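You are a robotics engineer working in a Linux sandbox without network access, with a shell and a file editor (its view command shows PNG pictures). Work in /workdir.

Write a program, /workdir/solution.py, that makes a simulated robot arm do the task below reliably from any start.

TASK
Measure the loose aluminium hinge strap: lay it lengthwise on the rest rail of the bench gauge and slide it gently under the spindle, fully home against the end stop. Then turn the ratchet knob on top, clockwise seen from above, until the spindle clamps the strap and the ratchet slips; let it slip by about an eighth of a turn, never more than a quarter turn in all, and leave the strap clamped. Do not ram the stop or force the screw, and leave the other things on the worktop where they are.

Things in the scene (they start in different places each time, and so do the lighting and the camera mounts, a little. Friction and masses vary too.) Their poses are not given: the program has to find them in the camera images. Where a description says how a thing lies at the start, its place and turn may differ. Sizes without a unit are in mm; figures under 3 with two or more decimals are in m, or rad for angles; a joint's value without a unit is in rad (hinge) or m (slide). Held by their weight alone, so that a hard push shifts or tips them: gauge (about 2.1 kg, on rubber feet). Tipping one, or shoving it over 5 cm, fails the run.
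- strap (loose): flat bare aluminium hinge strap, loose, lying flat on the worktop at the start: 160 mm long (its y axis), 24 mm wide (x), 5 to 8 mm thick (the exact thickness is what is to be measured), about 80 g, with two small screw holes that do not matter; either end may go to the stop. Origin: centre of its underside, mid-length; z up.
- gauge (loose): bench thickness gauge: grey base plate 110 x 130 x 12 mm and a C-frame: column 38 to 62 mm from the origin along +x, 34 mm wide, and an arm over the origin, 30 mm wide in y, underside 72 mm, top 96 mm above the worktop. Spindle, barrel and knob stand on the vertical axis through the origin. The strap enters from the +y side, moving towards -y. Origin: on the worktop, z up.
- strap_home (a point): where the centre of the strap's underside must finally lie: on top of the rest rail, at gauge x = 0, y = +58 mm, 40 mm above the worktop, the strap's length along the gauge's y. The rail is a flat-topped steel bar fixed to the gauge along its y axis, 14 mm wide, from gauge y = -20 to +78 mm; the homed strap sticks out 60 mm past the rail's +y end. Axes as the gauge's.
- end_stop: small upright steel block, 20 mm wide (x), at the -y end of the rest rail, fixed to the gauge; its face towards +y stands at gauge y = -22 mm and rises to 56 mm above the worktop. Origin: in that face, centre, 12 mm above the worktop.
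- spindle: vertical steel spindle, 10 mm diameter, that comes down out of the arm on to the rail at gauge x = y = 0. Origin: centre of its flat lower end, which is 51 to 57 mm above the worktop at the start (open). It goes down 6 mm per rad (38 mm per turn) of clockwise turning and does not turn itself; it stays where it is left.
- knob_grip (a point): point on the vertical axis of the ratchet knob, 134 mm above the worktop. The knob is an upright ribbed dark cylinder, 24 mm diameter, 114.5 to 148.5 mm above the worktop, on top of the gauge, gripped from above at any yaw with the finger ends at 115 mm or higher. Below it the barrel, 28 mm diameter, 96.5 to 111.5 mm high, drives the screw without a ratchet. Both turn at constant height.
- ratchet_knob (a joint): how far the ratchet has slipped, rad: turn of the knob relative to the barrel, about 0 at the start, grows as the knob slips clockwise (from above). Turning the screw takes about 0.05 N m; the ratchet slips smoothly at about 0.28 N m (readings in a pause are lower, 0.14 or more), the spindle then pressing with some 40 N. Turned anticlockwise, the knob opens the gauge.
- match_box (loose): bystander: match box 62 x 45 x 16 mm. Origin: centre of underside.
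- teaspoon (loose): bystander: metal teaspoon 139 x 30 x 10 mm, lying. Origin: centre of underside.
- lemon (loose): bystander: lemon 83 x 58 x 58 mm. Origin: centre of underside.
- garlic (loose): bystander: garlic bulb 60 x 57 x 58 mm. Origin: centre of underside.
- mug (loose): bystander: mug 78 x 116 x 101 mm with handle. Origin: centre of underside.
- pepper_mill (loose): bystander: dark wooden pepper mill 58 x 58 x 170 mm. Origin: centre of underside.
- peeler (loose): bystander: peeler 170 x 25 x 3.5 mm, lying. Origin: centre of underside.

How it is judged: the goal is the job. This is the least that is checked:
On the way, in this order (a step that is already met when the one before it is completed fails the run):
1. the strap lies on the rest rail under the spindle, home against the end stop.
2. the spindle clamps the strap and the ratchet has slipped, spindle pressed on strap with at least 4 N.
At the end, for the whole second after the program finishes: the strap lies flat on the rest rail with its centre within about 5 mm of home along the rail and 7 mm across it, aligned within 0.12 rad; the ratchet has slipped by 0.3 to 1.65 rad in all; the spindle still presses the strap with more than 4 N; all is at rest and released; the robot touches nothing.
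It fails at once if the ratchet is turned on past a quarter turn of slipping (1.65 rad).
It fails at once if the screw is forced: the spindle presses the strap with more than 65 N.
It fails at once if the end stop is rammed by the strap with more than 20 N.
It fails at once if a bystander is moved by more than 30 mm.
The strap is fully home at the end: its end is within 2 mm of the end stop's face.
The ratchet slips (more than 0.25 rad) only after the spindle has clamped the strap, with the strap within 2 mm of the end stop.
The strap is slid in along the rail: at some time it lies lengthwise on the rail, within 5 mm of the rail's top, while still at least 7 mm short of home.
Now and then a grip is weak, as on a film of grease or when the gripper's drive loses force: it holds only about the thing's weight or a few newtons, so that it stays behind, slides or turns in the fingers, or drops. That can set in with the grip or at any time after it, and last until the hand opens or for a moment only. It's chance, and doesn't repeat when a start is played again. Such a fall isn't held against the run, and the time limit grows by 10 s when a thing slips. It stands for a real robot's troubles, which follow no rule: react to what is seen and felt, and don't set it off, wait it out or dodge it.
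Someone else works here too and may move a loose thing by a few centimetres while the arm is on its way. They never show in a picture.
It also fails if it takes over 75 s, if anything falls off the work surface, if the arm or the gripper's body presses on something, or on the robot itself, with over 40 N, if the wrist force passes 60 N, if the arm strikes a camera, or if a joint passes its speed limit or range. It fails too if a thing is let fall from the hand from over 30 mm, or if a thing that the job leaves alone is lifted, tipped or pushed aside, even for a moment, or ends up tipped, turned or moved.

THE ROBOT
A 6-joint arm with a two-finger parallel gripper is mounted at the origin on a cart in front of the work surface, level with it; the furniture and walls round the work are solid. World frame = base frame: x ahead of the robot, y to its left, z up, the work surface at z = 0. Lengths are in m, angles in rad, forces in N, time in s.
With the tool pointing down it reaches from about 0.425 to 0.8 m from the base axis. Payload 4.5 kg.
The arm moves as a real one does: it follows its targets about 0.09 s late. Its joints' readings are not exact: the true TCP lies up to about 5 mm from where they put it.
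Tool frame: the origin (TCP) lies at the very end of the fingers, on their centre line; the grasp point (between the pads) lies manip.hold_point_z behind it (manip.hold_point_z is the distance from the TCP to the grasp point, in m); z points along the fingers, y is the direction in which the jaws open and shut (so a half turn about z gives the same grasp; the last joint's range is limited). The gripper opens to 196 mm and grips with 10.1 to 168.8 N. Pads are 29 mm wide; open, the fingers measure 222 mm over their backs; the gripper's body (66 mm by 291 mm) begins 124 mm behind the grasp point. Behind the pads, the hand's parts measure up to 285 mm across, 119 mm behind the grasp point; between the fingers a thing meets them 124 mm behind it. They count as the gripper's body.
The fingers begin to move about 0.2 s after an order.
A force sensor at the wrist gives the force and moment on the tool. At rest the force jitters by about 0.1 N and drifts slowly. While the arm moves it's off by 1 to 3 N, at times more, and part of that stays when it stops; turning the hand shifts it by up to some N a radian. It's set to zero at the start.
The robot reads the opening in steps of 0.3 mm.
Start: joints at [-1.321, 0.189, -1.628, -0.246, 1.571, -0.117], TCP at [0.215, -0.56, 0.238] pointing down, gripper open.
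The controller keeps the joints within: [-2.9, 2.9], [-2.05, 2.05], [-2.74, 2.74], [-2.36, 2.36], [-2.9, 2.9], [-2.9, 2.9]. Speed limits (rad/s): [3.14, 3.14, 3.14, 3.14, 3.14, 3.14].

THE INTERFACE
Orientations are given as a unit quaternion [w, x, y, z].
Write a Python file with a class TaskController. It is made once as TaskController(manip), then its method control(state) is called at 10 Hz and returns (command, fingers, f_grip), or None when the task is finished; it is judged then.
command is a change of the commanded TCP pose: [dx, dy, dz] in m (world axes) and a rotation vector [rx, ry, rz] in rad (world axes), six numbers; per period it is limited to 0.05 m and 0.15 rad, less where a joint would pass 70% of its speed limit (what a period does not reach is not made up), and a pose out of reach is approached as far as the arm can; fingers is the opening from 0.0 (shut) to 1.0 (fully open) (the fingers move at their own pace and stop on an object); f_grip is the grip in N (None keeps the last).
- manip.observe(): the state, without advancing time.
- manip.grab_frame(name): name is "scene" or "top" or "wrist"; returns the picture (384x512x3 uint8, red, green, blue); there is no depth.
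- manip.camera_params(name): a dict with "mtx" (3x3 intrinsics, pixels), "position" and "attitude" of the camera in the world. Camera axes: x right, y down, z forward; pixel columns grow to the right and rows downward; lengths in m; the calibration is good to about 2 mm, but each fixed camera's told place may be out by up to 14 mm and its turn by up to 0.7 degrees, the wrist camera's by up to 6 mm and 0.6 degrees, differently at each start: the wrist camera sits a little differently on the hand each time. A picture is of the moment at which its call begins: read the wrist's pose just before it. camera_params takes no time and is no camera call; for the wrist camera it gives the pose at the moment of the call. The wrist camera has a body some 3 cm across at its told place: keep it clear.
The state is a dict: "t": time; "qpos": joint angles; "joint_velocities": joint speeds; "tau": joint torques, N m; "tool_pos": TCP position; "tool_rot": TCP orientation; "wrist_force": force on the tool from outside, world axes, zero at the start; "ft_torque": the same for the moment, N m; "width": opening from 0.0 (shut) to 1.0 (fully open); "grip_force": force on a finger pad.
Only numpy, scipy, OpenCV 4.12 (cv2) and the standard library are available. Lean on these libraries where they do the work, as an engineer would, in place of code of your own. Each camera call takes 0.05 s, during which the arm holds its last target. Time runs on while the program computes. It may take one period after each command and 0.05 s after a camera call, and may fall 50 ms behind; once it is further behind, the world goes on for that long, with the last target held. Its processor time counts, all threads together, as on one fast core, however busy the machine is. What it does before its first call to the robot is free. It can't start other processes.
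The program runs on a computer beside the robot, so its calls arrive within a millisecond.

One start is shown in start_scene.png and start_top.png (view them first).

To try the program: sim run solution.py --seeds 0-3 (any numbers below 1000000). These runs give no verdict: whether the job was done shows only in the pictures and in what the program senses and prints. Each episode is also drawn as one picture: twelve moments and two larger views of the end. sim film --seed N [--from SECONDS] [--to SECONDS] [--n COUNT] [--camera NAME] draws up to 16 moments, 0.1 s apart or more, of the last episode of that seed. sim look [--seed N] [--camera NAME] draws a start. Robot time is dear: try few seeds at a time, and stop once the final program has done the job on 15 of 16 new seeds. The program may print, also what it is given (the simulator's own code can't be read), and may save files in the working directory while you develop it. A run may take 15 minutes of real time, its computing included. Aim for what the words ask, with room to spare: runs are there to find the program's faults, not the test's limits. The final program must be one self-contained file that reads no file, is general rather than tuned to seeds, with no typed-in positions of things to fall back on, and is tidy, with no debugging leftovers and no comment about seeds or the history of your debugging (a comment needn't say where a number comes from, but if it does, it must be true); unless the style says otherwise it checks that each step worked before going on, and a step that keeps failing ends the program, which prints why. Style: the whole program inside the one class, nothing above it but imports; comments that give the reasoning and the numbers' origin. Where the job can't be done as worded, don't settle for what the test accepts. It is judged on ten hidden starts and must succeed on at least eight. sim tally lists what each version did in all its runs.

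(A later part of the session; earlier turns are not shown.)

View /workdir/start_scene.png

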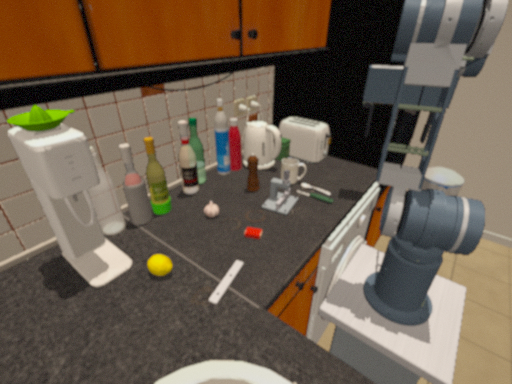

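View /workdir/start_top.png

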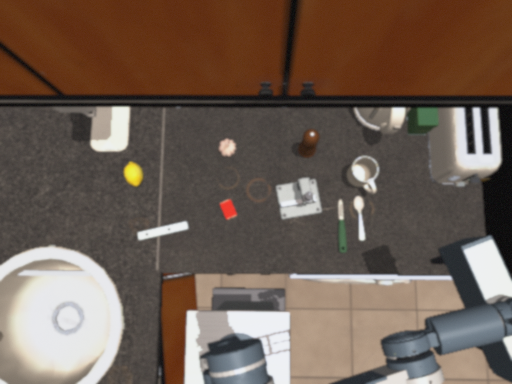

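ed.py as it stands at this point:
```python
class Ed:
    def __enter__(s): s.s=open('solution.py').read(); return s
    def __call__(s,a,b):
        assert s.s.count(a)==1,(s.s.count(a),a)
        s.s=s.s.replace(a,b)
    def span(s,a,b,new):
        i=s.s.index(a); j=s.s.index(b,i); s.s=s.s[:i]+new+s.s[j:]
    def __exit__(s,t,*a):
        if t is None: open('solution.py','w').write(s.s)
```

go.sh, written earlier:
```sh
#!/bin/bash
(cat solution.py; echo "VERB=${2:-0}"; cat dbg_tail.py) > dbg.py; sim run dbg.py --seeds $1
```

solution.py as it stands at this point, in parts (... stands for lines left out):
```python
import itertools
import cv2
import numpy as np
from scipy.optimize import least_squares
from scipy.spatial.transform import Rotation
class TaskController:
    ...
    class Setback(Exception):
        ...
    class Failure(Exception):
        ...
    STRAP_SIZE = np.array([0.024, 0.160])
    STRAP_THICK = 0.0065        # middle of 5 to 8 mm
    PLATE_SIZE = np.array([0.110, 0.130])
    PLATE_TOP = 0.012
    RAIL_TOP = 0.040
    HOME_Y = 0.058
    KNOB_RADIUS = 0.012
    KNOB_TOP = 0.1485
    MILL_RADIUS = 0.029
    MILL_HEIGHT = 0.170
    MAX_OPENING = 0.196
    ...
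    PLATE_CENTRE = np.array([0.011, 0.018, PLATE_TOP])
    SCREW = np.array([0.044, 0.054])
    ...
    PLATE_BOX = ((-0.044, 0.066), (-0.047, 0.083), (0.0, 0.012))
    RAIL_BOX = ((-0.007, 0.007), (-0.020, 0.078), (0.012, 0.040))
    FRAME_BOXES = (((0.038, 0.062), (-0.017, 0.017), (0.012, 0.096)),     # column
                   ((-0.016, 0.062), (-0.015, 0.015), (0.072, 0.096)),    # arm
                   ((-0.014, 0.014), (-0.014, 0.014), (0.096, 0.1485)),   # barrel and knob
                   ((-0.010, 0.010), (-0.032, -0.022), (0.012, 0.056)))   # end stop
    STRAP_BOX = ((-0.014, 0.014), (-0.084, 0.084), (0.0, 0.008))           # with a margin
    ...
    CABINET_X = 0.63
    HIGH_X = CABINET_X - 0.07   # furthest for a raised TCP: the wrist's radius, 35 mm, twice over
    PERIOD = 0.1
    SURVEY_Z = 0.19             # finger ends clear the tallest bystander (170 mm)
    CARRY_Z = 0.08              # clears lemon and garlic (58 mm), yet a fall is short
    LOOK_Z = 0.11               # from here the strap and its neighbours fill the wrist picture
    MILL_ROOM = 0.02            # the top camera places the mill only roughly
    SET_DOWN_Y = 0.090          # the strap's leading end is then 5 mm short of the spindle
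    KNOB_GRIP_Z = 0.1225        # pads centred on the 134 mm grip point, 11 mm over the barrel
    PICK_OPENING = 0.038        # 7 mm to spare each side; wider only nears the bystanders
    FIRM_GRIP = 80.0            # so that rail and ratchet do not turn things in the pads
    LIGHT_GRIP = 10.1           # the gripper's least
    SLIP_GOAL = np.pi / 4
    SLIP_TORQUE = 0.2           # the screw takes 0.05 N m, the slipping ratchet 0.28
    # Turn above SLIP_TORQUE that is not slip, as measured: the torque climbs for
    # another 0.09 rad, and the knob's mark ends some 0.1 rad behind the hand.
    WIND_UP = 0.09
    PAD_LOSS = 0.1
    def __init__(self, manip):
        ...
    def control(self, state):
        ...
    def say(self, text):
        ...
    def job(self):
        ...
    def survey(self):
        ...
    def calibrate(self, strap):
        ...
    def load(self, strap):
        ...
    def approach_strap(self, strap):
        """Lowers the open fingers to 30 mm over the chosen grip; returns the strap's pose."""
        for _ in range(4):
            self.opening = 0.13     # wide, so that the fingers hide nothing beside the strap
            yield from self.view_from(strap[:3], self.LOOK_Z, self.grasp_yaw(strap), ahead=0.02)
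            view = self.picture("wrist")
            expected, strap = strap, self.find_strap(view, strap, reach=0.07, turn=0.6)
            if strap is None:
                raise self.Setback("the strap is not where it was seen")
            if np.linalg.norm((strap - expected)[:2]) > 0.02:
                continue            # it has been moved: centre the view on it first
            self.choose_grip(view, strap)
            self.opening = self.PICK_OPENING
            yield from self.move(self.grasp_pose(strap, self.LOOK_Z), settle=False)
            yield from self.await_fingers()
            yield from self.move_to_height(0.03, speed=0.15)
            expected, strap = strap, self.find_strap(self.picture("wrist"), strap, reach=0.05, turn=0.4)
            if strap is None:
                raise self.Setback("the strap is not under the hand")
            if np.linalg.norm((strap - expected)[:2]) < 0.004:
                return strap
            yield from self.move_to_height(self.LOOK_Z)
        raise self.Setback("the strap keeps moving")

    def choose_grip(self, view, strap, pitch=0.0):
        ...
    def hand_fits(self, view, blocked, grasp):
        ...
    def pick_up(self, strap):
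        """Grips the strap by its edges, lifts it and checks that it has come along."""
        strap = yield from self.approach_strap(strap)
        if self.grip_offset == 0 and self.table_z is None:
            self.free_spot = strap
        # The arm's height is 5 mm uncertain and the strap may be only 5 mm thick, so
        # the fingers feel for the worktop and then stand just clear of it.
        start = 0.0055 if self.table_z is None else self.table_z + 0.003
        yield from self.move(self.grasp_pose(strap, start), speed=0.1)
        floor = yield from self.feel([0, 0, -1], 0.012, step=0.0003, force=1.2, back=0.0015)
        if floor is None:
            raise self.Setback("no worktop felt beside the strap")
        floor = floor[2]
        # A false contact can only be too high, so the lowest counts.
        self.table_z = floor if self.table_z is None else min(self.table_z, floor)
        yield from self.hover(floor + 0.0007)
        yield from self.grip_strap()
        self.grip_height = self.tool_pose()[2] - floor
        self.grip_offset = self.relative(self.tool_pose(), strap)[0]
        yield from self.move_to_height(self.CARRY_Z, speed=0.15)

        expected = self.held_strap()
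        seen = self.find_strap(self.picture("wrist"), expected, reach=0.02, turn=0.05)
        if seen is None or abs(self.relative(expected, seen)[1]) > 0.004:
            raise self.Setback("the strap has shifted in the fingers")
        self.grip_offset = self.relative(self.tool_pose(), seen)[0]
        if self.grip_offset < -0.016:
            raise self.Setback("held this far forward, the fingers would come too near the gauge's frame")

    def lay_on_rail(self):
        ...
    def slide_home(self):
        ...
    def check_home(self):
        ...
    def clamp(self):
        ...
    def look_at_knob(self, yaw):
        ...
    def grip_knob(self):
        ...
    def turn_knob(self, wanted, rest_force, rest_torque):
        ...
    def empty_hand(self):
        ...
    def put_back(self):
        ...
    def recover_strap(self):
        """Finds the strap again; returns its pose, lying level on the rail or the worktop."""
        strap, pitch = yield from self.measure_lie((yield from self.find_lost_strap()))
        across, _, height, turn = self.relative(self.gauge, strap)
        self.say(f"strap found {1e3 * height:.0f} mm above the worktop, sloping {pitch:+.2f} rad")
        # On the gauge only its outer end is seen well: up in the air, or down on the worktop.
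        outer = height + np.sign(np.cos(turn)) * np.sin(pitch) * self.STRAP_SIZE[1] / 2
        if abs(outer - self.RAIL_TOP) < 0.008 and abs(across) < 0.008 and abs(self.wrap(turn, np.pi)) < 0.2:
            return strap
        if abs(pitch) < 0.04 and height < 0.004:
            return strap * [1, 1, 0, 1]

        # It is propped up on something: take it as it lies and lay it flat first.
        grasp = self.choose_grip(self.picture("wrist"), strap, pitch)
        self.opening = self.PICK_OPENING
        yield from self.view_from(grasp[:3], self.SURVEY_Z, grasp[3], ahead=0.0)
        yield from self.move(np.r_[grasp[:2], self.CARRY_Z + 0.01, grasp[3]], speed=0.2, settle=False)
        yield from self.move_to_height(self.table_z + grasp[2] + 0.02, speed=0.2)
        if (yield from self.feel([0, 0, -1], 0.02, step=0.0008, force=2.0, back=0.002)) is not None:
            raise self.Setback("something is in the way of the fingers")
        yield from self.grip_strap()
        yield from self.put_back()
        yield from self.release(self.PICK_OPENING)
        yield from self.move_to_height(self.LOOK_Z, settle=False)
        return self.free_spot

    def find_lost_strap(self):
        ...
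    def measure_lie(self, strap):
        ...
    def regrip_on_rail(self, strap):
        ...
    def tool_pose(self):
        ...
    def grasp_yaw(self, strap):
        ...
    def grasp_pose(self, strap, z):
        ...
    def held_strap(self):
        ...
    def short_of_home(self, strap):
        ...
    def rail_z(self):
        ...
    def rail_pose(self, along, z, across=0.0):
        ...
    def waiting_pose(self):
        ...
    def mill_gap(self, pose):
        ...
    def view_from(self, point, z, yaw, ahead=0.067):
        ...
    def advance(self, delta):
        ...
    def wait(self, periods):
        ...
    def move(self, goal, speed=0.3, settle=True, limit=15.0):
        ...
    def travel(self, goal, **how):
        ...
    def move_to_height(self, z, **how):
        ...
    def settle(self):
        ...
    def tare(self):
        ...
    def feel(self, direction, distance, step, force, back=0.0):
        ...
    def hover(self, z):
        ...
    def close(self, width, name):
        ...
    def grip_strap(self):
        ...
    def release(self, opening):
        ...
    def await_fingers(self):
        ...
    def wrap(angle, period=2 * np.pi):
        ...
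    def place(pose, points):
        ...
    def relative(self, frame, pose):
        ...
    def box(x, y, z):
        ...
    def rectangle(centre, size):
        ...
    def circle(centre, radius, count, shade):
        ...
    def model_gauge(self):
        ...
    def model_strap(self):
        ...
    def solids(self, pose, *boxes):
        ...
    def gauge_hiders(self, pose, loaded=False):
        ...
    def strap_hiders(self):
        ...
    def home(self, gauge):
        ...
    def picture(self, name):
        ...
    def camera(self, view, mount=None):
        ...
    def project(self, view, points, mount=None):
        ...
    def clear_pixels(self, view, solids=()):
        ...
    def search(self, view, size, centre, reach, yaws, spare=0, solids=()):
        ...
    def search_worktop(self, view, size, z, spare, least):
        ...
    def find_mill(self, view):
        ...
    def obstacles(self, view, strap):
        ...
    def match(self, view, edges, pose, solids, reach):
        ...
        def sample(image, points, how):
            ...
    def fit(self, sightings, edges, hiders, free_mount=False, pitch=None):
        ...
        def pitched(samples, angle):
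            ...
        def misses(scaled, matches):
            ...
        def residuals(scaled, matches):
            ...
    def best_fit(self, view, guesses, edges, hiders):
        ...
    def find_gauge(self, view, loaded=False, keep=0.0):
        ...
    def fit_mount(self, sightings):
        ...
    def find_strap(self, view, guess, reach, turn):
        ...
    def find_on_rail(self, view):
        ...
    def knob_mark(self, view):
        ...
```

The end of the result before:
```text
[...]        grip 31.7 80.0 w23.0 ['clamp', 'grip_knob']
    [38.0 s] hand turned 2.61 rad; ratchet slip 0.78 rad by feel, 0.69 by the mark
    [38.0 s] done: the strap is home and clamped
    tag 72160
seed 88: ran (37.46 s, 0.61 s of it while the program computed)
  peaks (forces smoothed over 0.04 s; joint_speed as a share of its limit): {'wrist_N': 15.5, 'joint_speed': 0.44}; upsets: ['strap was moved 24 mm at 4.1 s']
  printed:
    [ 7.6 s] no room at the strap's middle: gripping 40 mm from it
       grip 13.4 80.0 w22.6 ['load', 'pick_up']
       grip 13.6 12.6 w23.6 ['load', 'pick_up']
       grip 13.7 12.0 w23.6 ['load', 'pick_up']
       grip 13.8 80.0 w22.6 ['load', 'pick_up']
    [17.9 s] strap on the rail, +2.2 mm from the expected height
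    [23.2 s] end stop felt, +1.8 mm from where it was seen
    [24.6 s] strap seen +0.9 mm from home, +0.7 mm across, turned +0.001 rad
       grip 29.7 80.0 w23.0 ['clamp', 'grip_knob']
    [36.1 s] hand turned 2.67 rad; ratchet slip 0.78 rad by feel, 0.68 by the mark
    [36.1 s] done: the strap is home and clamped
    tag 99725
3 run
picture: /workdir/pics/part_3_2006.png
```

```bash
cd /workdir; cat > t8.py <<'E'
import pickle,numpy as np,cv2
from solution import *
np.set_printoptions(precision=3,suppress=True,linewidth=200)
V,L,F=pickle.load(open('d/r72160.pkl','rb'));T=TaskController.__new__(TaskController);T.mount=F[2][3]
g=np.mgrid[0:400,0:400].reshape(2,-1).T*.001
out=[]
for v in (V[3],V[0]):
    px=T.project(v,np.c_[.85-g[:,0],.6-g[:,1],np.full(len(g),.025)]).reshape(400,400,2).astype(np.float32)
    im=cv2.resize(cv2.remap(v['grey'],px[...,0],px[...,1],cv2.INTER_LINEAR),(600,600))
    for k in range(0,600,75): im[k,::4]=255; im[::4,k]=255
    out.append(im)
P,_=pickle.load(open('d/p1.pkl','rb'))
out.append(cv2.resize(P[1][3][90:310,0:220].min(2),(600,600),interpolation=cv2.INTER_CUBIC))
cv2.imwrite('m.png',np.hstack(out).astype(np.uint8))
class M:
    def observe(s): return P[0][2]
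    def camera_params(s,n): return P[0][1]
    def grab_frame(s,n): return s.im
m=M();o=[];rng=np.random.default_rng(0)
for s in range(1,101):
    m.im=cv2.imread(f'tops/{s}.png')[...,::-1];T=TaskController(m);st=T.survey()
    def gap(st,off):
        T.grip_offset=off;b=T.place(T.grasp_pose(st,0),T.box(np.linspace(-.033,.033,5),np.linspace(-.1455,.1455,15),[0]))
        return np.linalg.norm(np.maximum(np.abs(b[:,:2]-[.74,.425])-[.1,.06],0),axis=1).min()
    mv=[st+[.027*np.cos(a),.027*np.sin(a),0,0] for a in np.arange(12)*.52]
    o.append([s,gap(st,0),gap(st,.02),np.mean([gap(q,0)==0 for q in mv]),np.mean([gap(q,.02)==0 for q in mv])])
o=np.array(o);print(o[np.argsort(o[:,2])[:6]],o[:,3:].mean(0))
E
python3 t8.py
```

View /workdir/m.png

```text
[[81.     0.     0.002  0.417  0.333]
 [41.     0.004  0.006  0.333  0.417]
 [37.     0.035  0.015  0.     0.167]
 [22.     0.043  0.024  0.     0.083]
 [46.     0.041  0.041  0.     0.   ]
 [91.     0.043  0.049  0.     0.   ]] [0.007 0.01 ]
```

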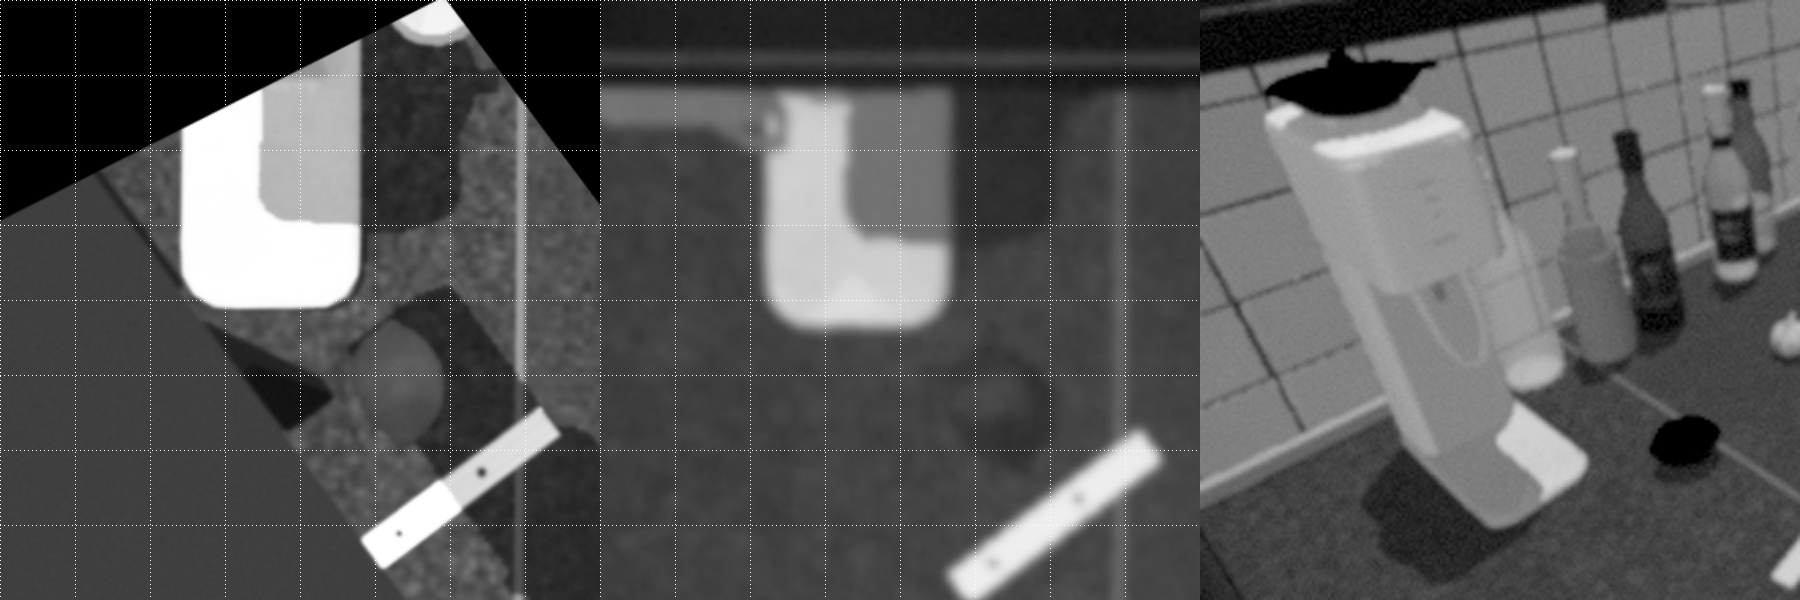

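```bash
cd /workdir; python3 - <<'E'
from ed import Ed
with Ed() as r:
    r('''
    PERIOD = 0.1''','''    # The built-in soda maker is as tall as the gripper's body. Its outline, measured
    # in a wrist picture: centre, half sizes, and the radius of its corners.
    SODA_MAKER = (np.array([0.745, 0.420]), np.array([0.100, 0.060]), 0.025)

    PERIOD = 0.1''')
    r('''        body = self.place(grasp, self.box(np.linspace(-0.036, 0.036, 7), np.linspace(-0.15, 0.15, 25), [0.128]))
''','''        body = self.body_points(grasp)
        if self.meets_soda_maker(grasp):
            return False
''')
    r("# Points over the finger ends and the body's underside, with 3 to 5 mm to spare.","# Points over the finger ends, with about 4 mm to spare.")
    r('''    def mill_gap(self''','''    def body_points(self, pose):
        """Points over the underside of the gripper's body, with about 2 mm to spare."""
        return self.place(pose, self.box(np.linspace(-0.035, 0.035, 7), np.linspace(-0.1475, 0.1475, 25), [0.128]))

    def meets_soda_maker(self, pose):
        centre, half, corner = self.SODA_MAKER
        outside = np.maximum(np.abs(self.body_points(pose)[:, :2] - centre) - (half - corner), 0)
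        return np.linalg.norm(outside, axis=1).min() < corner

    def mill_gap(self''')
    r('''        yield from self.travel(np.r_[min(spot[0], self.HIGH_X), spot[1], z, yaw])''','''        # A view need not be exact, so it gives way to the furniture.
        goal = np.r_[min(spot[0], self.HIGH_X), spot[1], z, yaw]
        while self.meets_soda_maker(goal + [0.01, 0, 0, 0]):
            goal[0] -= 0.005
        yield from self.travel(goal)''')
E
./go.sh 2006,81,41 | grep -v drawn
```

```text
seed 2006: stopped at 9.65 s: the force at the wrist passed 60 N (9.65 s, 0.59 s of it while the program computed)
  peaks (forces smoothed over 0.04 s; joint_speed as a share of its limit): {'wrist_N': 60.07, 'joint_speed': 0.41}; upsets: ['strap was moved 24 mm at 6.6 s']
  printed:
    [ 8.2 s] no room at the strap's middle: gripping 30 mm from it
       F 9.6417 [-28.8908 -14.9737  67.7698] ['job', 'load', 'pick_up', 'approach_strap', 'move_to_height', 'move']
seed 81: ran (39.45 s, 0.75 s of it while the program computed)
  peaks (forces smoothed over 0.04 s; joint_speed as a share of its limit): {'wrist_N': 9.64, 'joint_speed': 0.44}
  printed:
    [ 7.8 s] no room at the strap's middle: gripping 40 mm from it
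       grip 13.7 80.0 w22.6 ['load', 'pick_up']
    [20.1 s] strap on the rail, +0.1 mm from the expected height
    [25.2 s] end stop felt, -0.1 mm from where it was seen
    [26.6 s] strap seen +1.3 mm from home, +0.2 mm across, turned -0.013 rad
       grip 31.8 80.0 w23.0 ['clamp', 'grip_knob']
    [38.1 s] hand turned 2.61 rad; ratchet slip 0.78 rad by feel, 0.69 by the mark
    [38.1 s] done: the strap is home and clamped
    tag 72160
seed 41: ran (39.07 s, 1.07 s of it while the program computed)
  peaks (forces smoothed over 0.04 s; joint_speed as a share of its limit): {'wrist_N': 8.63, 'joint_speed': 0.44}; upsets: ['strap was moved 15 mm at 6.7 s']
  printed:
    [ 7.8 s] no room at the strap's middle: gripping 10 mm from it
       grip 13.7 80.0 w22.6 ['load', 'pick_up']
    [19.7 s] strap on the rail, +0.3 mm from the expected height
    [25.0 s] end stop felt, -0.3 mm from where it was seen
    [26.4 s] strap seen +0.3 mm from home, +0.3 mm across, turned -0.002 rad
       grip 31.5 80.0 w23.0 ['clamp', 'grip_knob']
    [37.7 s] hand turned 2.55 rad; ratchet slip 0.78 rad by feel, 0.75 by the mark
    [37.7 s] done: the strap is home and clamped
    tag 83971
3 run
```

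```bash
cd /workdir; python3 - <<'E'
s=open('dbg_tail.py').read()
s+='''    def choose_grip(s,view,strap,pitch=0.):
        b=s.obstacles(view,strap); im=view['image'].copy(); im[b]=im[b]*.5+[0,0,120]
        im=cv2.resize(im[:260,100:400,::-1],None,fx=3,fy=3).astype(np.uint8)
        try: g=super().choose_grip(view,strap,pitch)
        finally: cv2.imwrite('blk.png',im)
        print(strap,g,s.grip_offset, s.body_points(g)[[0,24,-25,-1]])
        for q in s.project(view,s.place(g,s.box((-.018,0,.018),(-.037,-.025,.025,.037),[.023]))): cv2.circle(im,tuple(np.int32((q-[100,0])*3)),2,(0,0,255),-1)
        cv2.imwrite('blk.png',im); return g
'''
open('dbg_tail.py','w').write(s)
E
./go.sh 2006 0 "" 8.4
```

View /workdir/blk.png

```text
seed 2006: ran (9.72 s, 0.57 s of it while the program computed)
  peaks (forces smoothed over 0.04 s; joint_speed as a share of its limit): {'wrist_N': 3.87, 'joint_speed': 0.41}; upsets: ['strap was moved 24 mm at 6.5 s']
  printed:
    [ 8.1 s] no room at the strap's middle: gripping 30 mm from it
    [0.5597 0.3073 0.0008 0.3201] [ 0.5691  0.2789  0.002  -1.2507] -0.03 [[0.4181 0.2657 0.13  ]
     [0.6981 0.3585 0.13  ]
     [0.4401 0.1992 0.13  ]
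     [0.7201 0.2921 0.13  ]]
    tag 16627
seed 2006 drawn, picture: /workdir/pics/film_50_2006.png
1 run
```

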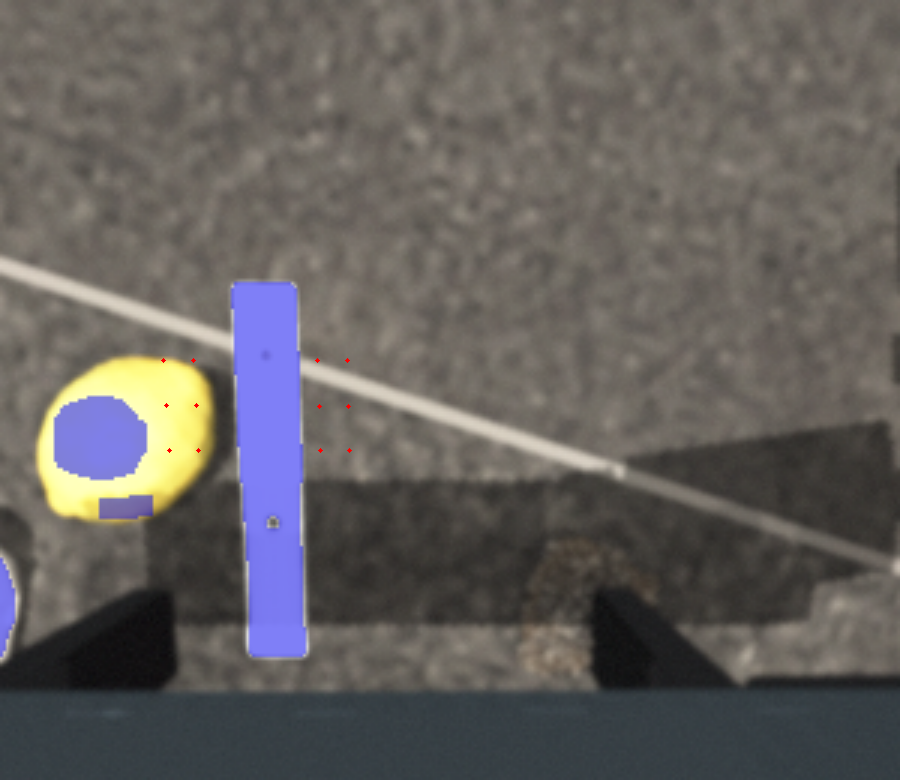

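```bash
cd /workdir; python3 - <<'E'
from ed import Ed
with Ed() as r:
    r('''        things = (view["image"].max(axis=2) > 2 * grey + 20) | (grey > 0.75 * metal)
''','''        things = (view["image"].max(axis=2) > 1.4 * grey + 12) | (view["image"].mean(axis=2) > 0.8 * metal)
''')
    r("strongly coloured, or","coloured, or")
    r("-50, -60):","-50, -60, -70):")
E
./go.sh 2006 | grep -v drawn
```

View /workdir/blk.png

```text
seed 2006: ran (38.33 s, 3.62 s of it while the program computed)
  peaks (forces smoothed over 0.04 s; joint_speed as a share of its limit): {'wrist_N': 2.79, 'joint_speed': 0.41}; upsets: ['strap was moved 24 mm at 6.7 s']
  printed:
    [ 8.3 s] no room at the strap's middle: gripping 70 mm from it
    [0.5597 0.3074 0.0008 0.3201] [ 0.5817  0.2409  0.002  -1.2507] -0.07 [[0.4307 0.2277 0.13  ]
     [0.7107 0.3206 0.13  ]
     [0.4527 0.1613 0.13  ]
     [0.7327 0.2541 0.13  ]]
    [10.2 s] setback: the strap is not under the hand
    [13.3 s] strap found 1 mm above the worktop, sloping +0.02 rad
    [14.6 s] no room at the strap's middle: gripping 70 mm from it
    [ 0.5597  0.3075  0.0004 -2.8213] [ 0.5817  0.2411  0.002  -1.2505] -0.07 [[0.4307 0.2279 0.13  ]
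     [0.7107 0.3208 0.13  ]
     [0.4528 0.1614 0.13  ]
     [0.7327 0.2543 0.13  ]]
    [16.5 s] setback: the strap is not under the hand
    [19.7 s] strap found 1 mm above the worktop, sloping +0.02 rad
    [21.0 s] no room at the strap's middle: gripping 70 mm from it
    [ 0.5598  0.3072  0.0004 -2.8212] [ 0.5818  0.2408  0.002  -1.2504] -0.07 [[0.4308 0.2275 0.13  ]
     [0.7108 0.3205 0.13  ]
     [0.4529 0.1611 0.13  ]
     [0.7329 0.254  0.13  ]]
    [22.9 s] setback: the strap is not under the hand
    [26.0 s] strap found 0 mm above the worktop, sloping +0.03 rad
    [27.3 s] no room at the strap's middle: gripping 70 mm from it
    [ 0.5597  0.3073  0.0004 -2.8213] [ 0.5818  0.2409  0.002  -1.2505] -0.07 [[0.4308 0.2277 0.13  ]
     [0.7108 0.3206 0.13  ]
     [0.4528 0.1612 0.13  ]
     [0.7328 0.2541 0.13  ]]
    [29.2 s] setback: the strap is not under the hand
    [32.4 s] strap found 1 mm above the worktop, sloping +0.02 rad
    [33.7 s] no room at the strap's middle: gripping 70 mm from it
    [ 0.5598  0.3073  0.0004 -2.8215] [ 0.5818  0.2408  0.002  -1.2507] -0.07 [[0.4308 0.2276 0.13  ]
     [0.7108 0.3205 0.13  ]
     [0.4528 0.1612 0.13  ]
     [0.7328 0.254  0.13  ]]
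    [35.6 s] setback: the strap is not under the hand
    [37.0 s] giving up: the strap could not be brought home in five tries
    tag 16627
1 run
```

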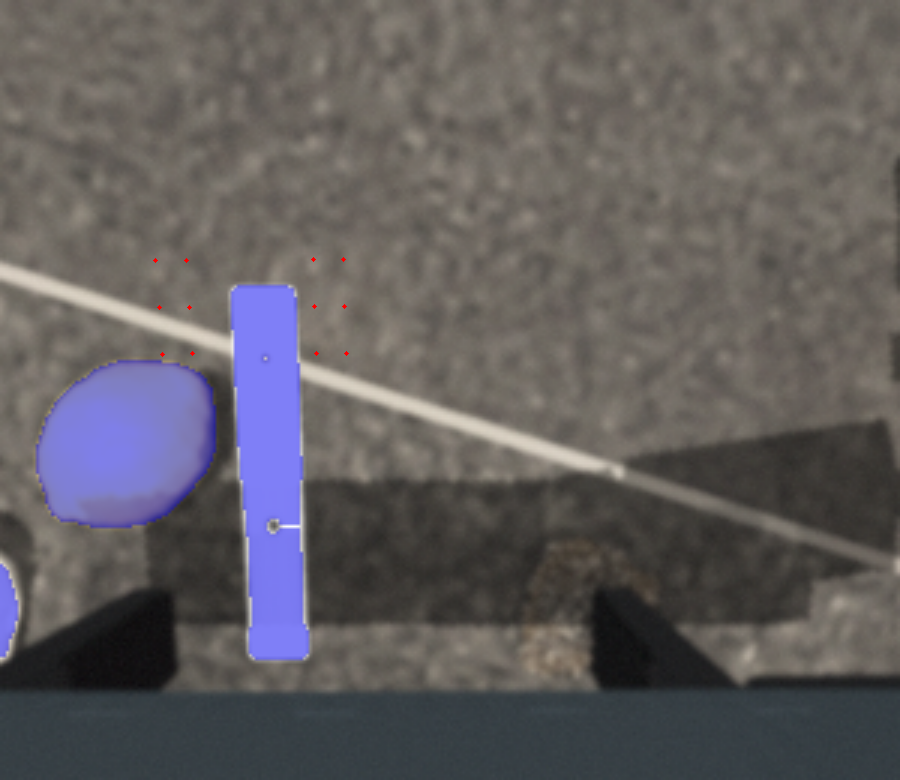

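```bash
cd /workdir; python3 - <<'E'
from ed import Ed
with Ed() as r:
    r('''            expected, strap = strap, self.find_strap(self.picture("wrist"), strap, reach=0.05''','''            if self.grip_offset < self.FORWARD_LIMIT:
                return strap        # the hand hides most of it now; it will be laid down and seen again
            expected, strap = strap, self.find_strap(self.picture("wrist"), strap, reach=0.05''')
    r('''        if self.grip_offset < -0.016:
            raise self.Setback("held this far forward, the fingers would come too near the gauge's frame")
''','')
    r('''speed=0.15)

        expected = self.held_strap()''','''speed=0.15)
        if self.grip_offset < self.FORWARD_LIMIT:
            raise self.Setback("held this far forward, the fingers would come too near the gauge's frame")

        expected = self.held_strap()''')
    r('''    FIRM_GRIP =''','''    FORWARD_LIMIT = -0.024      # least grip offset: at home the pads are then 4 mm from the gauge's arm
    FIRM_GRIP =''')
E
sed -i '/print(strap,g,s.grip_offset/d' dbg_tail.py; ./go.sh 2006 | grep -v drawn; ./go.sh 12 0 pre | grep -v drawn
```

```text
seed 2006: ran (73.76 s, 1.81 s of it while the program computed)
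  peaks (forces smoothed over 0.04 s; joint_speed as a share of its limit): {'wrist_N': 10.86, 'joint_speed': 0.43}; upsets: ['strap was moved 24 mm at 6.7 s']
  printed:
    [ 8.3 s] no room at the strap's middle: gripping 70 mm from it
       grip 15.2 80.0 w23.0 ['load', 'pick_up']
    [16.3 s] setback: held this far forward, the fingers would come too near the gauge's frame
       grip 18.1 10.1 w23.6 ['load', 'empty_hand']
    [22.8 s] strap found 1 mm above the worktop, sloping -0.01 rad
    [24.1 s] no room at the strap's middle: gripping 10 mm from it
       grip 29.6 80.0 w23.0 ['load', 'pick_up']
       grip 29.8 5.0 w24.0 ['load', 'pick_up']
    [29.9 s] setback: the strap has slipped out of the fingers
    [33.1 s] strap found 1 mm above the worktop, sloping -0.05 rad
    [33.7 s] no room at the strap's middle: gripping 10 mm from it
       grip 39.3 80.0 w22.6 ['load', 'recover_strap']
       grip 41.2 34.4 w23.0 ['load', 'recover_strap']
       grip 41.3 18.8 w23.6 ['load', 'recover_strap']
       grip 41.5 10.1 w23.6 ['load', 'recover_strap']
    [44.5 s] no room at the strap's middle: gripping 10 mm from it
       grip 49.0 80.0 w22.6 ['load', 'pick_up']
    [55.2 s] strap on the rail, +0.2 mm from the expected height
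    [60.5 s] end stop felt, -0.1 mm from where it was seen
    [61.9 s] strap seen +0.4 mm from home, +0.6 mm across, turned +0.002 rad
       grip 67.2 80.0 w23.0 ['clamp', 'grip_knob']
    [72.4 s] hand turned 1.95 rad; ratchet slip 0.78 rad by feel, 0.82 by the mark
    [72.4 s] done: the strap is home and clamped
    tag 16627
1 run
seed 12: ran (62.36 s, 1.21 s of it while the program computed)
  peaks (forces smoothed over 0.04 s; joint_speed as a share of its limit): {'wrist_N': 10.54, 'joint_speed': 0.43}
  printed:
       grip 13.6 80.0 w22.6 ['load', 'pick_up']
       FAULT pre 16.2167
    [16.9 s] setback: the strap has slipped out of the fingers
    [20.8 s] strap found 8 mm above the worktop, sloping +0.07 rad
       grip 26.7 80.0 w23.3 ['load', 'recover_strap']
       grip 30.0 10.1 w24.0 ['load', 'recover_strap']
       grip 37.5 80.0 w22.6 ['load', 'pick_up']
    [43.6 s] strap on the rail, +0.3 mm from the expected height
    [48.7 s] end stop felt, +0.4 mm from where it was seen
    [50.1 s] strap seen +0.9 mm from home, -0.1 mm across, turned -0.002 rad
       grip 55.7 80.0 w23.0 ['clamp', 'grip_knob']
    [61.0 s] hand turned 2.01 rad; ratchet slip 0.78 rad by feel, 0.82 by the mark
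    [61.0 s] done: the strap is home and clamped
    tag 85323
1 run
```

```bash
cd /workdir; python3 - <<'E'
from ed import Ed
with Ed() as r:
    r("        if abs(pitch) < 0.04 and height < 0.004:\n","        # Height is seen better than slope; one end on the 12 mm plate raises the middle 6 mm.\n        if height < 0.004 and abs(pitch) < 0.1:\n")
E
awk 'length>120' solution.py; sed -n '/def clamp/,/# ----.*geometry/p' solution.py; sim run solution.py --seeds 3001-3008 | grep -v drawn
```

```text
    def clamp(self):
        """Turns the knob until the ratchet has slipped an eighth of a turn.

        Fingers sliding on the knob can feel like the ratchet, so the slip is kept
        as two bounds: what was felt, and what the knob's white mark confirms.
        """
        least = most = 0.0
        for _ in range(4):
            try:
                before, rest = yield from self.grip_knob()
            except self.Setback as reason:
                self.say(f"setback: {reason}")
                yield from self.release(0.05)
                yield from self.move_to_height(self.SURVEY_Z, limit=40.0)
                continue
            # Even by the upper bound the slip stays well short of a quarter turn.
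            wanted = min(self.SLIP_GOAL - least, 1.3 - most)
            turned, free, firm = yield from self.turn_knob(wanted + self.WIND_UP + self.PAD_LOSS, *rest)
            yield from self.release(0.05)
            yield from self.move_to_height(self.SURVEY_Z, settle=False)
            after = yield from self.look_at_knob(self.target[3])

            felt = seen = max(firm - self.WIND_UP - self.PAD_LOSS, 0.0)
            if before is not None and after is not None:
                lost = (turned - (before - after) + 0.6) % (2 * np.pi) - 0.6
                seen = max(turned - lost - free - self.WIND_UP, 0.0)
            self.say(f"hand turned {turned:.2f} rad; ratchet slip {felt:.2f} rad by feel, {seen:.2f} by the mark")
            least, most = least + min(seen, felt), most + felt
            # The mark is read to about 0.15 rad; past 1.15 no room is left for another go.
            if least > 0.45 or most > 1.15:
                self.say("done: the strap is home and clamped")
                return
            self.say("setback: the fingers slid on the knob")
        raise self.Failure("the ratchet could not be made to slip")

    def look_at_knob(self, yaw):
        """Measures the gauge from straight above; returns the bearing of the knob's mark."""
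        yield from self.view_from(self.gauge[:3], self.SURVEY_Z, yaw)
        view = self.picture("wrist")
        self.find_gauge(view, loaded=True)
        return self.knob_mark(view)

    def grip_knob(self):
        """Grips the knob on its axis; returns its mark's bearing and the unloaded sensor reading."""
        # This yaw leaves the last joint over 4 rad of clockwise travel.
        yaw = np.arctan2(self.gauge[1], self.gauge[0]) + 1.4
        self.opening = 0.05
        for _ in range(3):
            mark = yield from self.look_at_knob(yaw)
            yield from self.move(np.r_[self.gauge[:2], self.SURVEY_Z, yaw])
            # This last view is partly hidden: it only tells whether the gauge has moved.
            if self.find_gauge(self.picture("wrist"), loaded=True, keep=0.004) < 0.004:
                break
        else:
            raise self.Setback("the gauge keeps moving")
        yield from self.move(np.r_[self.gauge[:2], self.table_z + self.KNOB_GRIP_Z, yaw], speed=0.1)
        rest = yield from self.tare()
        yield from self.close(2 * self.KNOB_RADIUS, "knob")
        return mark, rest

    def turn_knob(self, wanted, rest_force, rest_torque):
        """Turns clockwise at 0.6 rad/s until `wanted` has gone by at the ratchet's torque.

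        Returns the hand's whole turn, the part before that torque was first
        reached, and the part at that torque.
        """
        start = last = self.tool_pose()[3]
        free = firm = laboured = 0.0
        engaged = False
        # The spindle has 12 mm to go at most, which is 2 rad. Turning on well past
        # that, or for long at a middling torque, means that the fingers are sliding.
        while free < 2.4 and laboured < 0.5:
            on_the_way = last - self.target[3] if engaged else 0.0
            step = min(0.06, wanted - firm - on_the_way)
            if step < 0.01:
                break
            # About 7 N sideways at this height would rock the gauge, so the hand yields.
            push = self.state["wrist_force"] - rest_force
            give = 3e-5 * (push - np.clip(push, -1.5, 1.5))
            yield self.advance(np.r_[np.clip(give, -0.0004, 0.0004), -step])
            yaw = self.tool_pose()[3]
            torque = self.state["ft_torque"][2] - rest_torque[2]
            engaged = torque > self.SLIP_TORQUE
            if engaged:
                firm += last - yaw
            elif firm > 0 or torque > 0.65 * self.SLIP_TORQUE:
                laboured += last - yaw
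            if firm == 0:
                free = start - yaw
            last = yaw
        yield from self.wait(2)
        yaw = self.tool_pose()[3]
        return start - yaw, free, firm + (last - yaw) * engaged

    # -------------------------------------------------------------- after a slip

    def empty_hand(self):
        """Leaves the hand open and high; a strap still in it goes back where it first lay."""
        if self.holding:
            try:
                yield from self.put_back()
            except self.Setback as reason:
                self.say(f"while putting the strap back: {reason}")
                if self.holding:
                    raise self.Failure("the strap cannot be put down") from reason
        yield from self.release(self.PICK_OPENING)
        yield from self.move_to_height(self.SURVEY_Z, limit=40.0)

    def put_back(self):
        """Lays the held strap flat on the free spot, however it hangs in the fingers."""
        away = (self.target - self.gauge) * [1, 1, 0, 0]
        distance = np.linalg.norm(away)
        yield from self.move_to_height(self.target[2] + 0.002, settle=False, limit=40.0)
        if distance < 0.13:     # its end may be under the gauge's arm
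            yield from self.move(self.target + away * (0.13 / distance - 1), speed=0.08, settle=False)
        # A tilted strap reaches up to 40 mm below the fingers.
        height = self.CARRY_Z + 0.04
        yield from self.move_to_height(height, speed=0.2, settle=False)
        yield from self.travel(self.grasp_pose(self.free_spot, height), speed=0.25, settle=False)
        yield from self.move_to_height(0.045, speed=0.2, settle=False)
        # Lightly held, it swivels or slides in the pads as the worktop meets it.
        self.grip = self.LIGHT_GRIP
        yield from self.move_to_height(self.table_z + 0.003, speed=0.04, limit=35.0)

    def recover_strap(self):
        """Finds the strap again; returns its pose, lying level on the rail or the worktop."""
        strap, pitch = yield from self.measure_lie((yield from self.find_lost_strap()))
        across, _, height, turn = self.relative(self.gauge, strap)
        self.say(f"strap found {1e3 * height:.0f} mm above the worktop, sloping {pitch:+.2f} rad")
        # On the gauge only its outer end is seen well: up in the air, or down on the worktop.
        outer = height + np.sign(np.cos(turn)) * np.sin(pitch) * self.STRAP_SIZE[1] / 2
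        if abs(outer - self.RAIL_TOP) < 0.008 and abs(across) < 0.008 and abs(self.wrap(turn, np.pi)) < 0.2:
            return strap
        # Height is seen better than slope; one end on the 12 mm plate raises the middle 6 mm.
        if height < 0.004 and abs(pitch) < 0.1:
            return strap * [1, 1, 0, 1]

        # It is propped up on something: take it as it lies and lay it flat first.
        grasp = self.choose_grip(self.picture("wrist"), strap, pitch)
        self.opening = self.PICK_OPENING
        yield from self.view_from(grasp[:3], self.SURVEY_Z, grasp[3], ahead=0.0)
        yield from self.move(np.r_[grasp[:2], self.CARRY_Z + 0.01, grasp[3]], speed=0.2, settle=False)
        yield from self.move_to_height(self.table_z + grasp[2] + 0.02, speed=0.2)
        if (yield from self.feel([0, 0, -1], 0.02, step=0.0008, force=2.0, back=0.002)) is not None:
            raise self.Setback("something is in the way of the fingers")
        yield from self.grip_strap()
        yield from self.put_back()
        yield from self.release(self.PICK_OPENING)
        yield from self.move_to_height(self.LOOK_Z, settle=False)
        return self.free_spot

    def find_lost_strap(self):
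        """Searches from above, first right here, then along the way to the gauge."""
        self.opening = 0.13
        for spot in (None, [0, 0.12, 0], [0, 0.28, 0], [0, 0, 0]):
            if spot is not None:
                yield from self.view_from(self.place(self.gauge, spot), self.SURVEY_Z, self.gauge[3] - np.pi / 2)
            view = self.picture("wrist")
            strap = self.find_strap(view, self.target * [1, 1, 0, 1], reach=0.2, turn=np.pi / 2)
            if strap is None:
                strap = self.find_on_rail(view)
            if strap is not None:
                return strap
        raise self.Failure("the strap is lost")

    def measure_lie(self, strap):
        """The pose and slope of a strap that may lean on something, from two views 80 mm apart."""
        middle = np.r_[min(strap[0], self.HIGH_X - 0.05), strap[1:]]
        views = []
        for side in (-0.04, 0.04):
            yield from self.view_from(self.place(middle, [side, 0, 0]), self.SURVEY_Z, self.grasp_yaw(strap))
            views.append(self.picture("wrist"))
        # Start from every likely way of lying: level at some height, or with one end down.
        fits = []
        for height, pitch in [(0, 0), (0.016, 0), (0.04, 0)] + [(0, p) for p in (-0.5, -0.3, -0.15, 0.15, 0.3, 0.5)]:
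            half = self.STRAP_SIZE[1] / 2
            centre = self.place(strap * [1, 1, 0, 1], [0, np.sign(pitch) * half * (np.cos(pitch) - 1), 0])
            guess = np.r_[centre[:2], height + half * abs(np.sin(pitch)), strap[3]]
            fits.append(self.fit([(view, guess) for view in views], self.strap_edges,
                                 lambda _: self.strap_hiders(), pitch=pitch))
        best = max(fits, key=lambda fit: fit["share"] - fit["cost"])
        if best["share"] < 0.6:
            raise self.Setback("what was taken for the strap is not it")
        return best["pose"], best["pitch"]

    def regrip_on_rail(self, strap):
        """Takes a fresh grip on a strap that lies on the rail, which also squares it up."""
        along = self.relative(self.gauge, strap)[1]
        self.grip_offset, self.opening = 0.0, 0.045
        yield from self.move(self.rail_pose(along, self.SURVEY_Z), settle=False)
        yield from self.move_to_height(self.rail_z() + 0.02, speed=0.2)
        yield from self.move(self.rail_pose(along, self.rail_z()), speed=0.05)
        yield from self.grip_strap()

    # ------------------------------------------------------- poses for the hand

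    def tool_pose(self):
        """The measured TCP pose, its yaw unwrapped as the joints have it."""
        axis = Rotation.from_quat(self.state["tool_rot"], scalar_first=True).apply([1, 0, 0])
        by_joints = self.state["qpos"][0] - self.state["qpos"][5]
        return np.r_[self.state["tool_pos"], by_joints + self.wrap(np.arctan2(axis[1], axis[0]) - by_joints)]

    def grasp_yaw(self, strap):
        """Of the two yaws that put the jaws across the strap, the one nearer the insertion's."""
        bearing = np.arctan2(strap[1], strap[0])
        # Centred so that the last joint stays between -0.8 and 2.4 rad.
        middle = bearing - 0.95
        return middle + self.wrap(strap[3] - np.pi / 2 - middle, np.pi)

    def grasp_pose(self, strap, z):
        yaw = self.grasp_yaw(strap)
        return np.r_[strap[:2] - self.grip_offset * np.array([np.cos(yaw), np.sin(yaw)]), z, yaw]

    def held_strap(self):
        tool = self.tool_pose()
        centre = self.place(tool, [self.grip_offset, 0, -self.table_z - self.grip_height])
        return np.r_[centre, tool[3] + np.pi / 2]

    def short_of_home(self, strap):
        return self.relative(self.gauge, strap)[1] - self.HOME_Y

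    def rail_z(self):
        """The TCP height at which the held strap rests on the rail."""
        return self.table_z + self.RAIL_TOP + self.grip_height

    def rail_pose(self, along, z, across=0.0):
        """The hand pose that has the strap's centre at this gauge y, camera facing the spindle."""
        spot = self.place(self.gauge, [across, along + self.grip_offset, 0])
        return np.r_[spot[:2], z, self.gauge[3] - np.pi / 2]

    def waiting_pose(self):
        """Before the rail, the strap's end 45 mm from the frame; to one side if the mill is there."""
        poses = [self.rail_pose(0.140, self.CARRY_Z, across) for across in (0.0, -0.03, 0.03)]
        return max(poses, key=lambda pose: min(self.mill_gap(pose), self.MILL_ROOM))

    def body_points(self, pose):
        """Points over the underside of the gripper's body, with about 2 mm to spare."""
        return self.place(pose, self.box(np.linspace(-0.035, 0.035, 7), np.linspace(-0.1475, 0.1475, 25), [0.128]))

    def meets_soda_maker(self, pose):
        centre, half, corner = self.SODA_MAKER
        outside = np.maximum(np.abs(self.body_points(pose)[:, :2] - centre) - (half - corner), 0)
        return np.linalg.norm(outside, axis=1).min() < corner

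    def mill_gap(self, pose):
        """The room between the pepper mill and the fingers, or a strap in them, at this pose."""
        if self.mill is None or pose[2] > self.MILL_HEIGHT + 0.01:
            return np.inf
        mill = self.relative(pose, np.r_[self.mill, 0, 0])[:2]
        outlines = [((0, 0), (0.015, self.opening / 2 + 0.02))]
        if self.holding:
            outlines = [((0, 0), (0.015, 0.03)), ((self.grip_offset, 0), self.STRAP_SIZE[::-1] / 2)]
        gaps = [np.linalg.norm(np.maximum(np.abs(mill - centre) - half, 0)) for centre, half in outlines]
        return min(gaps) - self.MILL_RADIUS

    def view_from(self, point, z, yaw, ahead=0.067):
        """Stops with the point this far ahead of the TCP; the camera sits 67 mm ahead."""
        spot = point[:2] - ahead * np.array([np.cos(yaw), np.sin(yaw)])
        # A view need not be exact, so it gives way to the furniture.
        goal = np.r_[min(spot[0], self.HIGH_X), spot[1], z, yaw]
        while self.meets_soda_maker(goal + [0.01, 0, 0, 0]):
            goal[0] -= 0.005
        yield from self.travel(goal)

    # --------------------------------------------------------- motion and touch

    def advance(self, delta):
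        """The command that shifts the target by (dx, dy, dz, dyaw)."""
        if self.holding and self.state["width"] * self.MAX_OPENING < self.STRAP_SIZE[0] - 0.005:
            self.holding = False
            raise self.Setback("the strap has slipped out of the fingers")
        self.target = self.target + delta
        return np.r_[delta[:3], 0.0, 0.0, delta[3]]

    def wait(self, periods):
        for _ in range(periods):
            yield self.advance(np.zeros(4))

    def move(self, goal, speed=0.3, settle=True, limit=15.0):
        """Moves in a straight line with ramped speed; stops if anything is in the way."""
        delta = goal - self.target
        # 1.2 rad/s of yaw and 0.3 m/s stay under the controller's own clipping.
        cruise = max(np.linalg.norm(delta[:3]) / speed, abs(delta[3]) / 1.2) / self.PERIOD
        count = int(np.ceil(cruise)) + 2
        ramp = np.arange(1, count + 1)
        shares = np.minimum(np.minimum(ramp, ramp[::-1]), 3)
        before = self.state["wrist_force"]
        for share in shares / shares.sum():
            yield self.advance(share * delta)
            if np.linalg.norm(self.state["wrist_force"] - before) > limit:
                yield self.advance(-2 * share * delta)
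                yield from self.settle()
                raise self.Setback("the hand ran into something")
        if settle:
            yield from self.settle()

    def travel(self, goal, **how):
        """Like move(), but over the top of the pepper mill if the straight way is too near it."""
        if min(self.mill_gap(pose) for pose in np.linspace(self.target, goal, 30)) < self.MILL_ROOM:
            yield from self.move_to_height(self.SURVEY_Z, settle=False)
            yield from self.move(np.r_[goal[:2], self.SURVEY_Z, goal[3]], settle=False)
        yield from self.move(goal, **how)

    def move_to_height(self, z, **how):
        yield from self.move(np.r_[self.target[:2], z, self.target[3]], **how)

    def settle(self):
        """Waits for rest, then draws the target to the measured pose, so errors do not add up."""
        yield from self.wait(2)
        for _ in range(8):
            if np.abs(self.state["joint_velocities"]).max() < 0.01:
                break
            yield from self.wait(1)
        self.target = (self.target + self.tool_pose()) / 2

    def tare(self):
        """The sensor's offset changes with every move: returns its force and moment here."""
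        readings = []
        for _ in range(2):
            yield from self.wait(1)
            readings.append((self.state["wrist_force"], self.state["ft_torque"]))
        return np.mean(readings, axis=0)

    def feel(self, direction, distance, step, force, back=0.0):
        """Creeps on until something pushes back; returns the TCP pose there, or None.

        The arm is stiff (35 N/mm was measured on the worktop), so on contact the
        target is at once drawn back to `back` short of where the hand has stopped.
        """
        direction = np.asarray(direction, float)
        rest, _ = yield from self.tare()
        push = np.zeros(3)
        # The two idle periods at the end let the lagging arm arrive.
        for length in [step] * int(round(distance / step)) + [0.0, 0.0]:
            # Going sideways, the hand rides up if a tilted strap wedges on the rail.
            ride = 4e-5 * np.clip(push[2] - 1.5, 0, 5) * (direction[2] == 0)
            yield self.advance(np.r_[length * direction + [0, 0, ride], 0])
            push = self.state["wrist_force"] - rest
            if -push @ direction > force:
                contact = self.tool_pose()
                lead = (self.target - contact)[:3] @ direction
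                yield self.advance(np.r_[-(lead + back) * direction, 0])
                return contact
        return None

    def hover(self, z):
        """Trims the measured height to z. Fingers that close while they touch the worktop jam."""
        for _ in range(5):
            yield from self.wait(2)
            error = z - self.tool_pose()[2]
            if abs(error) < 0.0003:
                self.target[2] = z
                return
            yield self.advance(np.r_[0, 0, error * (0.8 if error < 0 else 1.2), 0])
        raise self.Setback("the fingers will not stand just clear of the worktop")

    def close(self, width, name):
        """Shuts the fingers and checks that they stopped on something this wide."""
        self.opening, self.grip = 0.0, self.FIRM_GRIP
        yield from self.wait(3)
        for _ in range(15):
            before = self.state["width"]
            yield from self.wait(1)
            if abs(self.state["width"] - before) * self.MAX_OPENING < 0.0002:
                break
        found = self.state["width"] * self.MAX_OPENING
        if abs(found - width) > 0.004:
            raise self.Setback(f"the fingers closed to {1e3 * found:.0f} mm, not on the {name}")

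    def grip_strap(self):
        yield from self.close(self.STRAP_SIZE[0], "strap")
        self.holding = True

    def release(self, opening):
        self.holding, self.opening = False, opening
        yield from self.await_fingers()

    def await_fingers(self):
        for _ in range(15):
            yield from self.wait(1)
            if abs(self.state["width"] * self.MAX_OPENING - self.opening) < 0.003:
                return
        raise self.Failure("the fingers do not reach their opening")

    # ----------------------------------------------------------------- geometry
seed 3001: ran (38.86 s, 0.76 s of it while the program computed)
  peaks (forces smoothed over 0.04 s; joint_speed as a share of its limit): {'wrist_N': 13.5, 'joint_speed': 0.43}
  printed:
    [19.7 s] strap on the rail, +0.1 mm from the expected height
    [24.8 s] end stop felt, +0.3 mm from where it was seen
    [26.2 s] strap seen +1.6 mm from home, +0.2 mm across, turned -0.002 rad
    [37.5 s] hand turned 2.55 rad; ratchet slip 0.78 rad by feel, 0.69 by the mark
    [37.5 s] done: the strap is home and clamped
seed 3002: ran (39.83 s, 0.83 s of it while the program computed)
  peaks (forces smoothed over 0.04 s; joint_speed as a share of its limit): {'wrist_N': 9.22, 'joint_speed': 0.43}
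  printed:
    [20.4 s] strap on the rail, +0.4 mm from the expected height
    [25.7 s] end stop felt, -0.0 mm from where it was seen
    [27.1 s] strap seen +1.2 mm from home, -0.4 mm across, turned -0.007 rad
    [38.5 s] hand turned 2.43 rad; ratchet slip 0.78 rad by feel, 0.81 by the mark
    [38.5 s] done: the strap is home and clamped
seed 3003: ran (37.77 s, 0.77 s of it while the program computed)
  peaks (forces smoothed over 0.04 s; joint_speed as a share of its limit): {'wrist_N': 13.45, 'joint_speed': 0.44}
  printed:
    [18.5 s] strap on the rail, +0.1 mm from the expected height
    [23.7 s] end stop felt, +0.1 mm from where it was seen
    [25.1 s] strap seen +0.4 mm from home, +0.4 mm across, turned -0.001 rad
    [36.4 s] hand turned 2.49 rad; ratchet slip 0.78 rad by feel, 0.70 by the mark
    [36.4 s] done: the strap is home and clamped
seed 3004: ran (41.49 s, 0.89 s of it while the program computed)
  peaks (forces smoothed over 0.04 s; joint_speed as a share of its limit): {'wrist_N': 9.03, 'joint_speed': 0.43}
  printed:
    [21.4 s] strap on the rail, +0.1 mm from the expected height
    [26.6 s] end stop felt, -0.0 mm from where it was seen
    [28.5 s] strap seen +0.8 mm from home, -0.2 mm across, turned +0.001 rad
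    [40.1 s] hand turned 2.61 rad; ratchet slip 0.78 rad by feel, 0.74 by the mark
    [40.1 s] done: the strap is home and clamped
seed 3005: ran (39.38 s, 0.63 s of it while the program computed)
  peaks (forces smoothed over 0.04 s; joint_speed as a share of its limit): {'wrist_N': 11.31, 'joint_speed': 0.44}; upsets: ['strap was moved 35 mm at 6.3 s']
  printed:
    [20.8 s] strap on the rail, +0.3 mm from the expected height
    [26.1 s] end stop felt, -0.0 mm from where it was seen
    [27.5 s] strap seen +0.7 mm from home, +0.2 mm across, turned -0.001 rad
    [38.0 s] hand turned 1.95 rad; ratchet slip 0.78 rad by feel, 0.82 by the mark
    [38.0 s] done: the strap is home and clamped
seed 3006: ran (41.9 s, 0.55 s of it while the program computed)
  peaks (forces smoothed over 0.04 s; joint_speed as a share of its limit): {'wrist_N': 8.99, 'joint_speed': 0.44}; upsets: ['strap was moved 27 mm at 6.8 s']
  printed:
    [21.6 s] strap on the rail, +0.6 mm from the expected height
    [26.9 s] end stop felt, +0.2 mm from where it was seen
    [28.3 s] strap seen +0.8 mm from home, +0.7 mm across, turned -0.003 rad
    [40.5 s] hand turned 2.85 rad; ratchet slip 0.78 rad by feel, 0.81 by the mark
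    [40.5 s] done: the strap is home and clamped
seed 3007: ran (40.08 s, 0.62 s of it while the program computed)
  peaks (forces smoothed over 0.04 s; joint_speed as a share of its limit): {'wrist_N': 9.3, 'joint_speed': 0.44}; upsets: ['strap was moved 22 mm at 7.3 s']
  printed:
    [21.6 s] strap on the rail, +0.3 mm from the expected height
    [26.9 s] end stop felt, -0.1 mm from where it was seen
    [28.3 s] strap seen +0.7 mm from home, -0.5 mm across, turned -0.002 rad
    [38.7 s] hand turned 1.89 rad; ratchet slip 0.78 rad by feel, 0.73 by the mark
    [38.7 s] done: the strap is home and clamped
seed 3008: ran (40.3 s, 0.75 s of it while the program computed)
  peaks (forces smoothed over 0.04 s; joint_speed as a share of its limit): {'wrist_N': 7.59, 'joint_speed': 0.43}; upsets: ['strap was moved 26 mm at 7.0 s']
  printed:
    [21.8 s] strap on the rail, +0.3 mm from the expected height
    [27.0 s] end stop felt, -0.0 mm from where it was seen
    [28.4 s] strap seen +2.3 mm from home, +0.4 mm across, turned +0.010 rad
    [39.0 s] hand turned 2.07 rad; ratchet slip 0.78 rad by feel, 0.70 by the mark
    [39.0 s] done: the strap is home and clamped
8 run
```

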